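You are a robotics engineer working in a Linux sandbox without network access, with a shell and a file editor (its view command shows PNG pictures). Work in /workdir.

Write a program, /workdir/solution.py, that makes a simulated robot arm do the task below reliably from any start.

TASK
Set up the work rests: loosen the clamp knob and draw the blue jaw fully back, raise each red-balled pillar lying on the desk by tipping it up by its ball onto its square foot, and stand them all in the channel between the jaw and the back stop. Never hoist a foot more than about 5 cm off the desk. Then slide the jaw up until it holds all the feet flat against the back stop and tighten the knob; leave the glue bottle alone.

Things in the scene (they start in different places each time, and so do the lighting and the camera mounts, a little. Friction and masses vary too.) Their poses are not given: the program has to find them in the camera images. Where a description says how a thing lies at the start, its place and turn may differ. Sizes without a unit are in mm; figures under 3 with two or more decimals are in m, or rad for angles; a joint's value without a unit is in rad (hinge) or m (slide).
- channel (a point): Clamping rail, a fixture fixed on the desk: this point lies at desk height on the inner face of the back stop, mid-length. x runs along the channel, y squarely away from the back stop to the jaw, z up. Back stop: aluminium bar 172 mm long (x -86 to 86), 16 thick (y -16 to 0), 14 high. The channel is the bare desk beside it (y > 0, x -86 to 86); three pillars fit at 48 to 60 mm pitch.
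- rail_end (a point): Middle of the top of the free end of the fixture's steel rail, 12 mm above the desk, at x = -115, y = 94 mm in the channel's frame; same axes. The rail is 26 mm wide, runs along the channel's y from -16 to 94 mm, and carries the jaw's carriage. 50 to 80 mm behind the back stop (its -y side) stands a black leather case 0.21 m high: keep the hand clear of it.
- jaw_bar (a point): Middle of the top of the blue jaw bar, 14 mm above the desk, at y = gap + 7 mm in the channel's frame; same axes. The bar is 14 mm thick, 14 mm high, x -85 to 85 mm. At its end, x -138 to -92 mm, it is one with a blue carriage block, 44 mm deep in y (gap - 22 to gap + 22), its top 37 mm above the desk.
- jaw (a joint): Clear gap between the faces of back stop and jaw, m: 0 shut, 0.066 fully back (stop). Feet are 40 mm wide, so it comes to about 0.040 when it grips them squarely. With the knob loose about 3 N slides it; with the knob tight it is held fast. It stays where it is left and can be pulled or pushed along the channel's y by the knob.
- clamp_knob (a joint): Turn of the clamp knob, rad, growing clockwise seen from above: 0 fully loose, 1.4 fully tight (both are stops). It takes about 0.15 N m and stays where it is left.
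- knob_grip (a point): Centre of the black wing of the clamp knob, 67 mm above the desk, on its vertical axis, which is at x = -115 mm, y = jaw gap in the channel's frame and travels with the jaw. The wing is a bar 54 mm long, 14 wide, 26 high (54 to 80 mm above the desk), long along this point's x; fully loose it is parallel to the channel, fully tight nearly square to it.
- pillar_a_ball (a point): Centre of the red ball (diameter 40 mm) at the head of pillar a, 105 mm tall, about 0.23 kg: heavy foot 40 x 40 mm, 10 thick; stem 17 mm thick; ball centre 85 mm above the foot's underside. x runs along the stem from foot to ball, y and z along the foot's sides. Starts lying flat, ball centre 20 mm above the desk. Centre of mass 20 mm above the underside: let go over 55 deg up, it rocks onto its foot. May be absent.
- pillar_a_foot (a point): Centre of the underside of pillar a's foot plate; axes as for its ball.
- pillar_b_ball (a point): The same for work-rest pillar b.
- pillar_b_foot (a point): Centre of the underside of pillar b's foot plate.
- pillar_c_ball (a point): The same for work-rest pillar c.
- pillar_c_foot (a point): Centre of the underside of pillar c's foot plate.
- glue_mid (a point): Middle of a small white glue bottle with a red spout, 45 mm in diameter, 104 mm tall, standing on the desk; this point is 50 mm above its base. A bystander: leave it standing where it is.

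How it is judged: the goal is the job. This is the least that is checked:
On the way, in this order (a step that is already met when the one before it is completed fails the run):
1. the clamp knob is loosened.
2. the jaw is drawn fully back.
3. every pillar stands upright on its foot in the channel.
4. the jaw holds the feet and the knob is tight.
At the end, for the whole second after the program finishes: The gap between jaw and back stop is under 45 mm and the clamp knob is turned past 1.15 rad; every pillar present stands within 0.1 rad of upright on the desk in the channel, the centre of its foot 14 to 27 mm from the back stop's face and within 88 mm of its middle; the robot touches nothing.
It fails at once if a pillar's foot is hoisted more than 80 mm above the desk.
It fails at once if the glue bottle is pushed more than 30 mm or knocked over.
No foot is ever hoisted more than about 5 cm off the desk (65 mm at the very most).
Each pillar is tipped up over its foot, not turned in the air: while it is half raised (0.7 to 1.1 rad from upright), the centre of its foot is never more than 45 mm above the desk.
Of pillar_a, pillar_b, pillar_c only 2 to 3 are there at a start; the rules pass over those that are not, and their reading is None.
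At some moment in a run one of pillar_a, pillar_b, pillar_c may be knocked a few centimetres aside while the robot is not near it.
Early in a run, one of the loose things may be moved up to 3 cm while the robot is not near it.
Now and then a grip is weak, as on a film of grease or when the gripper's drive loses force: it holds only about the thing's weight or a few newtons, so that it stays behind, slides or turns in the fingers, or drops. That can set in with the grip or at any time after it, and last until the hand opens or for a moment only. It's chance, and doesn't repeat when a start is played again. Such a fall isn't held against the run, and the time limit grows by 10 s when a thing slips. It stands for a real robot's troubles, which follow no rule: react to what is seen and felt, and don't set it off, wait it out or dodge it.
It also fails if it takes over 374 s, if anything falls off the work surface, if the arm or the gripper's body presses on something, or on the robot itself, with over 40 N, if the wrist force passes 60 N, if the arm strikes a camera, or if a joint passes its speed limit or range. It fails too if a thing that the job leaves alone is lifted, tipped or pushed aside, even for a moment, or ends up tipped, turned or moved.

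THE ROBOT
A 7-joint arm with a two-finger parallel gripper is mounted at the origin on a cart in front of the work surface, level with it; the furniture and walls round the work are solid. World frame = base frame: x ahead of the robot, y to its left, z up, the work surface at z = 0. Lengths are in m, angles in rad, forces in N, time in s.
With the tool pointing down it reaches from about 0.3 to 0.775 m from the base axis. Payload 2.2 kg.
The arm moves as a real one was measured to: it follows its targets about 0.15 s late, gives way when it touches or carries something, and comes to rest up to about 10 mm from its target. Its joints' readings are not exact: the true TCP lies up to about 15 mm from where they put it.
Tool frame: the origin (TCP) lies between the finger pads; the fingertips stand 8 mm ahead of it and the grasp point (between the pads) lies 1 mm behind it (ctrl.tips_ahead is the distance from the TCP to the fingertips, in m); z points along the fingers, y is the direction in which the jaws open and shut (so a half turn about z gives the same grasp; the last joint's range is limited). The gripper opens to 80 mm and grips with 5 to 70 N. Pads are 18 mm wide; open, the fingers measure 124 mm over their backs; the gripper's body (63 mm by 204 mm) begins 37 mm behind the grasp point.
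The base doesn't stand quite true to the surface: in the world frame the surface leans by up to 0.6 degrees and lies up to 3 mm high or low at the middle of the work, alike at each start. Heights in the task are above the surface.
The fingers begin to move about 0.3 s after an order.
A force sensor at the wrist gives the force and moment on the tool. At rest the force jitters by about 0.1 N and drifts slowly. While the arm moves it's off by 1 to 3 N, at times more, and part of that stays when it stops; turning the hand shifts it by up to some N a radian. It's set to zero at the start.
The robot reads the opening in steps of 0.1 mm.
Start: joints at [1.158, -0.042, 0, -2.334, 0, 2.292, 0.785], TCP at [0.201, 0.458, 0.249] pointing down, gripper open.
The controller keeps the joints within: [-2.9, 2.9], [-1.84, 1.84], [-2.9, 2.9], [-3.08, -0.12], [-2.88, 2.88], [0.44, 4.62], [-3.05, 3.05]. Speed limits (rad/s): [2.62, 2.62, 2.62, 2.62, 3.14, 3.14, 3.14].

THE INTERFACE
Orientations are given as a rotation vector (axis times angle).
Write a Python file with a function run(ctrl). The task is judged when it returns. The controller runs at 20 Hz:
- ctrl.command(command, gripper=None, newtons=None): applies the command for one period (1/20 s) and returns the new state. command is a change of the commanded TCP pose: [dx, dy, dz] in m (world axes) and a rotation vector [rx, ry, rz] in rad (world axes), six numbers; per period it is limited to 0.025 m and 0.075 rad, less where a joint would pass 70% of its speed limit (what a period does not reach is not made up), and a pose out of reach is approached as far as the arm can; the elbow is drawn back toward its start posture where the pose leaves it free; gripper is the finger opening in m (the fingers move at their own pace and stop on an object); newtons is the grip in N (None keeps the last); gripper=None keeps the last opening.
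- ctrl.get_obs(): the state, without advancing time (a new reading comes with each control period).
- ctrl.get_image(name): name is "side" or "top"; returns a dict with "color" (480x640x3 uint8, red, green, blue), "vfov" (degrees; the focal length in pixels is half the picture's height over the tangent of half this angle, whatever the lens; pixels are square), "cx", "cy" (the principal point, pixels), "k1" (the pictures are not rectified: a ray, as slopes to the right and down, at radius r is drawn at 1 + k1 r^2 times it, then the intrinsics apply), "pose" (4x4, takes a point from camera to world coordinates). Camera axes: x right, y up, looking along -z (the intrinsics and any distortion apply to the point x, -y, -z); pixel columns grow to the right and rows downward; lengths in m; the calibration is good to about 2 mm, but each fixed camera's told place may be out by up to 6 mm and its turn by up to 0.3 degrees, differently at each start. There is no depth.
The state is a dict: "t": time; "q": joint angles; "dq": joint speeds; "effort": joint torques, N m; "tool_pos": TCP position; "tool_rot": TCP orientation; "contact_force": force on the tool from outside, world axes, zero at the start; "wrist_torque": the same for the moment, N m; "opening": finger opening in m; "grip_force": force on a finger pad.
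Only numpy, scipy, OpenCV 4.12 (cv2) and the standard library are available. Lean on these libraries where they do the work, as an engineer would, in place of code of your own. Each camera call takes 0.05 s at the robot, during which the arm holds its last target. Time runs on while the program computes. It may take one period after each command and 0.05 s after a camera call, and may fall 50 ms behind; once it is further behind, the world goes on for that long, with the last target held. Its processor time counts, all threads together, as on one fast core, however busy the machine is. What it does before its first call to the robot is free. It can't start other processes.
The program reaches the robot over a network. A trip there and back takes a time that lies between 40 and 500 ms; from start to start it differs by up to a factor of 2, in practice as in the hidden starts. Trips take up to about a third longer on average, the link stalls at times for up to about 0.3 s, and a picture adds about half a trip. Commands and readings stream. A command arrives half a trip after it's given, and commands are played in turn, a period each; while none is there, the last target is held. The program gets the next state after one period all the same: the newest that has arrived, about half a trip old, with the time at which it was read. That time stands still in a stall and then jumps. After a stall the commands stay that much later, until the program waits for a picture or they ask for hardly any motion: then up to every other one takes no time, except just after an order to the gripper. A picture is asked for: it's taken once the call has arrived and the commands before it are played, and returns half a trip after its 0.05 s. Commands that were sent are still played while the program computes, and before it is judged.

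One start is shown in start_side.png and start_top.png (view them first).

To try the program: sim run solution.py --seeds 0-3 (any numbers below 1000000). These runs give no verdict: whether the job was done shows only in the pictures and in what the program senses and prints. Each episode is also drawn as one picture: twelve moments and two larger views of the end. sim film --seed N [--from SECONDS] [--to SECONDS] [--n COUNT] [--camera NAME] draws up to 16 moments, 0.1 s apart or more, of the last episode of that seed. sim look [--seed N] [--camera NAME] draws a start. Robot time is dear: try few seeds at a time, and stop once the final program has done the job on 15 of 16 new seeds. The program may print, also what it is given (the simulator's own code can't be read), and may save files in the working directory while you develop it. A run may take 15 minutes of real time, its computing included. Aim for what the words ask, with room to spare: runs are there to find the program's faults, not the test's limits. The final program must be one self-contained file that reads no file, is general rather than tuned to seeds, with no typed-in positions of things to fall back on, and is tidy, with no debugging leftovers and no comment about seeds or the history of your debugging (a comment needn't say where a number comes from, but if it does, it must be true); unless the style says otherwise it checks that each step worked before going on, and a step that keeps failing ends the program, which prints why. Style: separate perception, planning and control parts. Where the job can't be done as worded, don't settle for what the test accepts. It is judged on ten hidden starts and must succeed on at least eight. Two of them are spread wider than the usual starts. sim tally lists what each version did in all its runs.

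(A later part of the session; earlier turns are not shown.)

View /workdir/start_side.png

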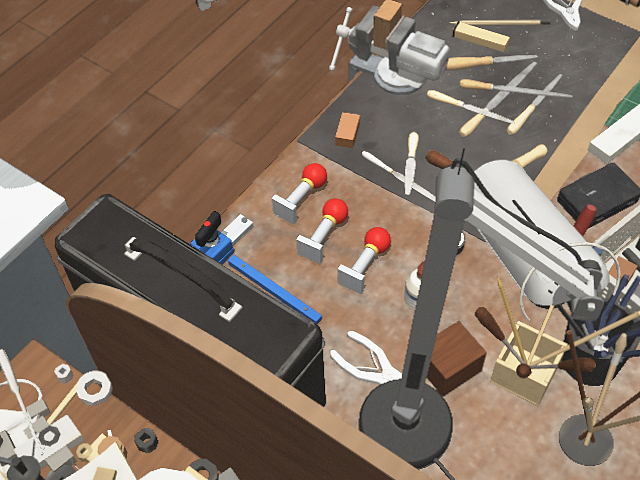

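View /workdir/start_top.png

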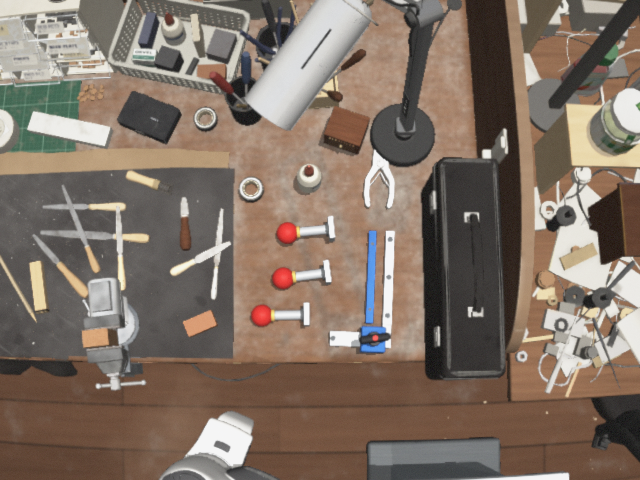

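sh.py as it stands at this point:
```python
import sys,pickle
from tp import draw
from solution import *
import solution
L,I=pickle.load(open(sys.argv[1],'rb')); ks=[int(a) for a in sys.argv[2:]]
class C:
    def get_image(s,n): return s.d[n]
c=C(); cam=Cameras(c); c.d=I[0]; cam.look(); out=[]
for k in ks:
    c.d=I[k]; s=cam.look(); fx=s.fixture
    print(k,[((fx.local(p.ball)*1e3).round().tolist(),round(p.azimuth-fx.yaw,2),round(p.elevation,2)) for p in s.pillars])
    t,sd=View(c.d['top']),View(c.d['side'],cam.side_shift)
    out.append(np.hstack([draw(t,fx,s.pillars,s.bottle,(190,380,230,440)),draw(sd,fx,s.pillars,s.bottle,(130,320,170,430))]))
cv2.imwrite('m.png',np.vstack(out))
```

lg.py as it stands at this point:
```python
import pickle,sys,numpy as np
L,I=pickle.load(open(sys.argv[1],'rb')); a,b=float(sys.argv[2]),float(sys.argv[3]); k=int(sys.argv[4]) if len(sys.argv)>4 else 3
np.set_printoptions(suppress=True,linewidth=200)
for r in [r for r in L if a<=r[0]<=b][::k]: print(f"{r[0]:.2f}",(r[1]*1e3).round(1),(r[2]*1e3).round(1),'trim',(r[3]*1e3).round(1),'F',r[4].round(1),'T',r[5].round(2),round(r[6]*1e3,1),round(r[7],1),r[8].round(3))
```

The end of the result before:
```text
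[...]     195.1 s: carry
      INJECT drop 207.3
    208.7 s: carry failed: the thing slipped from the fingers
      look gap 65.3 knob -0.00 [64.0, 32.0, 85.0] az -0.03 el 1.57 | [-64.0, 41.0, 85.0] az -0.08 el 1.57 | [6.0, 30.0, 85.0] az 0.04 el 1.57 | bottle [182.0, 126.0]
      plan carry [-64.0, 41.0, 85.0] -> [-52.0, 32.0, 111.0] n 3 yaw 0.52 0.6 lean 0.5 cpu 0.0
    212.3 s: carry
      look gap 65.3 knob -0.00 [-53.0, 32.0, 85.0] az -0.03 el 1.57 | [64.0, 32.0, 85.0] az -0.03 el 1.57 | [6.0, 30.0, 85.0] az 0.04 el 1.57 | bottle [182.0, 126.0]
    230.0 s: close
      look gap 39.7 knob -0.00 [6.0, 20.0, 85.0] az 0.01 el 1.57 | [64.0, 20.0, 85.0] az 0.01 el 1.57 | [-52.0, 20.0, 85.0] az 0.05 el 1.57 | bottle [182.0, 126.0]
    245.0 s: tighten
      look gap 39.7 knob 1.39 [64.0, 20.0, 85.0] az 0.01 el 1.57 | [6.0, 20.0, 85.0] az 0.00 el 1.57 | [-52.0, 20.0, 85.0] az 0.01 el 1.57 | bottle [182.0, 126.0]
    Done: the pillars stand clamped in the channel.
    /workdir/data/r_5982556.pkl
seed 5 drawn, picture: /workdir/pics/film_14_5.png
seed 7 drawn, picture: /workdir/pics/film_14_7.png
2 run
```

```bash
cd /workdir; sim film --seed 5 --from 79.8 --to 81.3 --n 12 --camera side; sim film --seed 5 --from 104 --to 119 --n 12 --camera side; sim film --seed 5 --from 158 --to 176 --n 12 --camera side; ls -t pics | head -3; python3 sh.py data/r_989923333.pkl 6 7 10; python3 lg.py data/r_989923333.pkl 106 119 8| cut -c1-130; python3 lg.py data/r_989923333.pkl 173 176 5| cut -c1-130; python3 lg.py data/r_989923333.pkl 159 165 6| cut -c1-130
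```

View /workdir/m.png

```text
picture: /workdir/pics/part_1_5.png
picture: /workdir/pics/part_2_5.png
picture: /workdir/pics/part_3_5.png
part_3_5.png
part_2_5.png
part_1_5.png
6 [([-60.0, -43.0, 20.0], 4.74, 0.0), ([-21.0, 235.0, 20.0], 4.86, 0.0), ([107.0, 162.0, 20.0], 1.26, 0.0)]
7 [([37.0, 199.0, 85.0], 1.17, 1.57), ([-61.0, -50.0, 20.0], 4.72, 0.0), ([136.0, 170.0, 20.0], 0.86, 0.0)]
10 [([62.0, 31.0, 85.0], 1.55, 1.57), ([-61.0, -50.0, 20.0], 4.72, 0.0), ([103.0, 187.0, 20.0], 1.29, 0.0)]
106.00 [532.7 434.6  19. ] [532.  433.8  28.7] trim [ 6.   3.9 -2.2] F [-0.5  0.8  0.2] T [-0.51 -0.03  0.  ] 62.0 0.0 [-0.004  0.
106.42 [532.7 434.6  19. ] [533.2 434.8  15.9] trim [ 6.   3.9 -2.2] F [ 0.5 -0.2  0.5] T [-0.53  0.    0.03] 62.0 0.0 [-0.002 -0.
106.82 [532.7 434.6  19. ] [535.1 436.1  18.3] trim [ 4.8  3.2 -1.2] F [ 0.2 -0.   0.5] T [-0.5  -0.04  0.02] 62.0 0.0 [ 0.002 -0.
107.21 [532.7 434.6  19. ] [535.2 436.3  18.8] trim [ 3.2  2.1 -0.9] F [ 0.1 -0.2  0.5] T [-0.51 -0.03  0.01] 62.0 0.0 [ 0.003 -0.
107.60 [532.7 434.6  19. ] [535.3 436.4  19.2] trim [ 1.6  1.  -0.9] F [-0.1  0.1  0.3] T [-0.52 -0.03  0.01] 62.0 0.0 [ 0.003 -0.
108.01 [532.7 434.6  19. ] [534.1 435.7  18.3] trim [ 0.2 -0.  -0.8] F [-0.2  0.1  0.2] T [-0.51 -0.04  0.02] 62.0 0.0 [ 0.002 -0.
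108.41 [532.7 434.6  19. ] [533.2 435.1  17.6] trim [-0.4 -0.5 -0. ] F [-0.   0.   0.3] T [-0.5  -0.04  0.  ] 62.0 0.0 [0.001 0.00
108.82 [532.7 434.6  19. ] [533.  435.   17.5] trim [-0.4 -0.5 -0. ] F [0.2 0.  0.2] T [-0.5  -0.04  0.02] 62.0 0.0 [0.    0.002 0
109.21 [532.7 434.6  19. ] [532.9 435.   17.6] trim [-0.4 -0.5 -0. ] F [ 0.2 -0.1  0. ] T [-0.5  -0.04  0.01] 42.1 0.0 [0.    0.00
109.61 [533.  433.7  19.3] [532.9 434.9  17.6] trim [0. 0. 4.] F [ 0.5  0.2 -0.2] T [-0.49 -0.09  0.02] 39.4 8.0 [-0.     0.002  0
110.01 [536.  424.4  22. ] [533.1 434.9  18. ] trim [0. 0. 4.] F [ 0.5  0.1 -0.6] T [-0.51  0.02  0.02] 39.4 8.0 [0.    0.002 0.01
110.42 [541.5 407.4  27.1] [538.6 428.4  19.9] trim [0. 0. 4.] F [-0.   0.6 -0.7] T [-0.46  0.02  0.02] 39.4 8.0 [0.002 0.001 0.01
110.81 [548.8 386.   33.4] [544.7 412.1  24.2] trim [0. 0. 4.] F [-0.1  0.5 -0.7] T [-0.46  0.03  0.01] 39.4 8.0 [-0.001  0.003  0
111.21 [556.8 363.4  40. ] [552.  390.5  30.4] trim [0. 0. 4.] F [-0.2  0.4 -0.5] T [-0.47  0.04  0.01] 39.4 8.0 [-0.006  0.006  0
111.60 [564.6 342.4  46. ] [559.8 367.9  37. ] trim [0. 0. 4.] F [-0.8 -0.5  0.9] T [-0.45  0.06  0.  ] 39.4 8.0 [-0.01   0.006  0
112.01 [571.1 325.6  50.7] [567.  349.8  45.1] trim [0. 0. 4.] F [-0.2  3.6  0.7] T [ 0.13  0.22 -0.01] 39.4 8.0 [-0.009  0.004  0
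112.41 [575.2 315.4  53.5] [574.  331.4  49.8] trim [0. 0. 4.] F [-0.7  2.6  0.7] T [ 0.08  0.21 -0.02] 39.4 8.0 [-0.011  0.003  0
112.81 [576.1 314.6  55.5] [578.  321.7  53.7] trim [0. 0. 4.] F [-0.9  2.9  1.5] T [ 0.24  0.26 -0.01] 39.4 8.0 [-0.01   0.001 -0
113.22 [576.9 327.   67.4] [578.9 319.   54.6] trim [0. 0. 4.] F [-0.9  1.5  0.1] T [-0.14  0.23 -0.  ] 39.4 8.0 [-0.009  0.001 -0
113.60 [577.9 343.6  77.8] [579.9 324.6  63.5] trim [0. 0. 4.] F [-0.5 -0.7 -1.1] T [-0.6   0.1   0.02] 39.4 8.0 [-0.001 -0.01  -0
114.01 [578.2 348.4  80. ] [579.  341.7  75.1] trim [0. 0. 4.] F [ 0.1 -0.1 -1.8] T [-0.68  0.18  0.01] 39.4 8.0 [ 0.014 -0.021 -0
114.41 [578.5 352.7  81.6] [578.7 348.6  78.9] trim [0. 0. 4.] F [-0.7 -0.4 -1.1] T [-0.65  0.17  0.02] 39.4 8.0 [ 0.069 -0.02  -0
114.81 [579.  360.8  84. ] [578.  354.   81.5] trim [0. 0. 4.] F [-0.1 -0.2 -1.1] T [-0.58  0.08  0.03] 39.4 8.0 [ 0.135 -0.019 -0
115.22 [579.7 371.2  85.8] [576.  361.7  86.4] trim [0. 0. 4.] F [ 0.5 -0.1 -0.8] T [-0.43  0.05  0.  ] 39.4 8.0 [ 0.166 -0.017 -0
115.62 [580.3 382.1  86.3] [573.4 371.1  90.3] trim [0. 0. 4.] F [-0.1 -0.2 -2.3] T [-0.24  0.04 -0.  ] 39.4 8.0 [ 0.177 -0.012 -0
116.00 [581.  391.8  85.6] [573.7 381.6  90.1] trim [0. 0. 4.] F [ 0.1  0.5 -2.4] T [ 0.04  0.02 -0.01] 39.4 8.0 [ 0.172 -0.007 -0
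116.42 [581.4 398.4  84.5] [574.6 391.8  89. ] trim [0. 0. 4.] F [ 0.1  0.5 -1.3] T [ 0.26  0.02 -0.01] 39.4 8.0 [ 0.134 -0.001 -0
116.81 [581.5 400.5  84. ] [575.7 398.8  88.7] trim [0. 0. 4.] F [-0.8  0.6 -0.2] T [ 0.36  0.1  -0.02] 39.4 8.0 [ 0.078  0.006 -0
117.21 [581.5 400.5  84. ] [577.2 402.1  88.4] trim [0. 0. 4.] F [-0.9  0.9  0.4] T [ 0.4   0.17 -0.05] 39.4 8.0 [ 0.043  0.009 -0
117.59 [581.5 400.5  84. ] [578.4 401.3  88.6] trim [ 2.4 -0.9  4. ] F [-0.5  0.3  0.4] T [ 0.43  0.16 -0.07] 39.4 8.0 [ 0.035  0.
118.01 [579.9 401.   88.6] [580.3 401.1  88.4] trim [0. 0. 0.] F [-0.5  0.8  2.2] T [ 0.42  0.26 -0.07] 39.4 8.0 [-0.005 -0.001  0
118.41 [579.9 401.   88.6] [580.5 401.6  88.3] trim [0. 0. 0.] F [-0.4  1.1  2.4] T [ 0.42  0.2  -0.05] 39.4 8.0 [-0.008 -0.002  0
118.79 [579.9 401.   88.6] [580.5 401.4  88.2] trim [0. 0. 0.] F [ 0.3  0.8 -0.2] T [ 0.46 -0.06 -0.01] 55.9 0.0 [-0.008 -0.002  0
173.03 [652.7 377.3  64.2] [611.6 345.3  69.9] trim [20. 20. -5.] F [ 1.7  1.  -0.5] T [ 0.76 -0.26 -0.02] 62.0 0.0 [ 0.014 -0.028
173.28 [652.7 377.3  64.2] [609.  348.6  67.8] trim [20.  20.  -6.5] F [ 1.4  1.3 -0.5] T [ 0.78 -0.26 -0.02] 62.0 0.0 [ 0.016 -0.
173.53 [652.7 377.3  64.2] [607.7 347.8  66.3] trim [20.  20.  -7.7] F [ 1.4  1.1 -1. ] T [ 0.77 -0.27 -0.01] 62.0 0.0 [ 0.01  -0.
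173.78 [652.7 377.3  64.2] [606.2 346.5  65.1] trim [20.  20.  -8.3] F [ 1.1  1.1 -1. ] T [ 0.77 -0.27 -0.02] 62.0 0.0 [ 0.006 -0.
174.03 [652.7 377.3  64.2] [605.  345.7  64.6] trim [20.  20.  -8.6] F [ 1.7  0.8 -0.8] T [ 0.78 -0.29 -0.02] 62.0 0.0 [ 0.003 -0.
174.28 [652.7 377.3  64.2] [604.4 345.2  64.4] trim [20.  20.  -8.7] F [ 1.7  0.8 -1. ] T [ 0.77 -0.3   0.  ] 62.0 0.0 [ 0.001 -0.
174.53 [652.7 377.3  64.2] [604.1 345.   64.3] trim [20.  20.  -8.8] F [ 1.8  1.1 -1.1] T [ 0.79 -0.31  0.  ] 62.0 0.0 [-0.    -0.
174.78 [652.7 377.3  56.2] [603.9 345.   64.3] trim [20.  20.  -8.8] F [-0.1  0.   0.1] T [ 0.78 -0.3  -0.01] 62.0 0.0 [-0.     0.
175.04 [652.7 377.3  46.2] [602.  343.9  58.4] trim [20.  20.  -8.8] F [-0.  -0.3  0.3] T [ 0.79 -0.3  -0.03] 62.0 0.0 [-0.004  0.
175.28 [652.7 377.3  36.2] [599.2 342.   49. ] trim [20.  20.  -8.8] F [-0.8  0.6  0.4] T [ 0.8  -0.31 -0.02] 62.0 0.0 [-0.012  0.
175.54 [652.7 377.3  26.2] [598.2 341.4  44. ] trim [20.  20.  -8.8] F [-0.8  0.6  5.6] T [ 0.21 -0.21 -0.07] 62.0 2.7 [-0.015  0.
175.78 [598.2 341.4  51.8] [598.5 341.6  42.8] trim [0. 0. 0.] F [-1.9 -1.3 12.4] T [-0.95  0.07 -0.19] 62.0 6.1 [ 0.    -0.002  0
159.00 [684.8 358.3  64.2] [641.1 334.6  65.7] trim [20.  20.  -5.8] F [ 0.1  0.  -0.3] T [ 0.82 -0.1  -0.02] 62.0 0.0 [ 0.011 -0.
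159.31 [684.8 358.3  64.2] [640.8 334.1  64.4] trim [20.  20.  -6.3] F [ 0.4  0.2 -0.4] T [ 0.83 -0.1  -0.02] 62.0 0.0 [ 0.008 -0.
159.61 [684.8 358.3  64.2] [640.6 333.8  63.6] trim [20.  20.  -6.2] F [ 0.1  0.2 -0.2] T [ 0.83 -0.08 -0.01] 62.0 0.0 [ 0.006 -0.
159.90 [684.8 358.3  64.2] [640.6 333.6  63.4] trim [20.  20.  -5.9] F [ 0.1  0.4 -0.3] T [ 0.82 -0.1  -0.02] 62.0 0.0 [ 0.006 -0.
160.21 [684.8 358.3  54.2] [640.7 333.6  63.5] trim [20.  20.  -5.8] F [ 0.  -0.1  0. ] T [ 0.82 -0.08 -0.02] 62.0 0.0 [ 0.005 -0.
160.50 [684.8 358.3  42.2] [638.  331.9  55. ] trim [20.  20.  -5.8] F [-0.   1.4 -0.2] T [ 0.83 -0.12 -0.02] 62.0 0.0 [0.    0.00
160.79 [684.8 358.3  30.2] [634.6 329.4  44. ] trim [20.  20.  -5.8] F [ 1.1 -0.   0.5] T [ 0.84 -0.12 -0.02] 62.0 0.0 [-0.008  0.
161.09 [684.8 358.3  18.2] [634.5 327.8  38.7] trim [20.  20.  -5.8] F [ 1.7 -0.6  5.5] T [ 0.03 -0.49  0.16] 62.0 1.9 [-0.013  0.
161.40 [684.8 358.3  19.2] [633.5 326.8  23.6] trim [20.  20.  -5.8] F [-0.4 -0.5  0.2] T [ 0.79 -0.18  0.  ] 62.0 0.2 [-0.013  0.
161.71 [684.8 358.3  19.2] [633.9 327.5  22.9] trim [20.  20.  -5.8] F [-0.  -0.2  0.4] T [ 0.79 -0.14 -0.02] 62.0 0.0 [-0.013  0.
162.01 [684.8 358.3  19.2] [633.  329.4  22.4] trim [20.  20.  -7.2] F [ 0.  -1.6  2.9] T [ 0.36 -0.18 -0.03] 62.0 0.4 [-0.008  0.
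162.31 [684.8 358.3  19.2] [634.6 331.9  21.6] trim [20.  20.  -8.7] F [-1.7 -0.7  4.1] T [ 0.33  0.01 -0.17] 62.0 0.0 [0.005 0.00
162.60 [684.8 358.3  19.2] [636.4 332.2  20.8] trim [20.  20.  -9.7] F [-1.4 -1.4  5.4] T [ 0.18  0.   -0.2 ] 62.0 0.0 [ 0.011 -0.
162.90 [684.8 358.3  19.2] [636.3 332.1  20.6] trim [ 20.   20.  -10.4] F [-0.5  0.   5.7] T [ 0.35 -0.13 -0.09] 62.0 0.0 [ 0.009 
163.20 [684.8 358.3  19.2] [636.3 332.   20.4] trim [ 20.  20. -11.] F [-0.8 -0.1  6.6] T [ 0.27 -0.16 -0.08] 62.0 0.0 [ 0.009 -0.
163.51 [684.8 358.3  19.2] [636.2 331.9  20.3] trim [ 20.   20.  -11.6] F [-0.5 -0.   7.2] T [ 0.23 -0.19 -0.06] 62.0 0.0 [ 0.009 
163.80 [684.8 358.3  19.2] [636.2 331.9  20.2] trim [ 20.   20.  -12.1] F [-0.1  0.3 -0. ] T [ 0.15 -0.22 -0.07] 62.0 0.0 [ 0.009 
164.08 [684.8 358.3  19.2] [636.2 331.6  20.1] trim [ 20.   20.  -12.1] F [-0.3  0.   0.2] T [ 0.13 -0.21 -0.08] 62.0 0.0 [ 0.008 
164.40 [684.8 358.3  19.2] [636.7 327.9  18.8] trim [ 20.   20.  -12.1] F [ 1.5 -1.5 -2.6] T [ 0.07 -0.51  0.13] 48.7 1.2 [-0.001 
164.70 [685.2 358.3  19.2] [635.1 327.7  16.8] trim [ 20.   20.  -12.1] F [ 1.3 -0.6 -3.9] T [ 0.21 -0.16  0.08] 30.2 13.3 [-0.005
165.00 [635.2 327.6  16.8] [635.1 327.6  16.8] trim [0. 0. 0.] F [ 1.6  0.2 -4.7] T [ 0.38 -0.2   0.1 ] 30.2 13.2 [-0.001 -0.    -
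```

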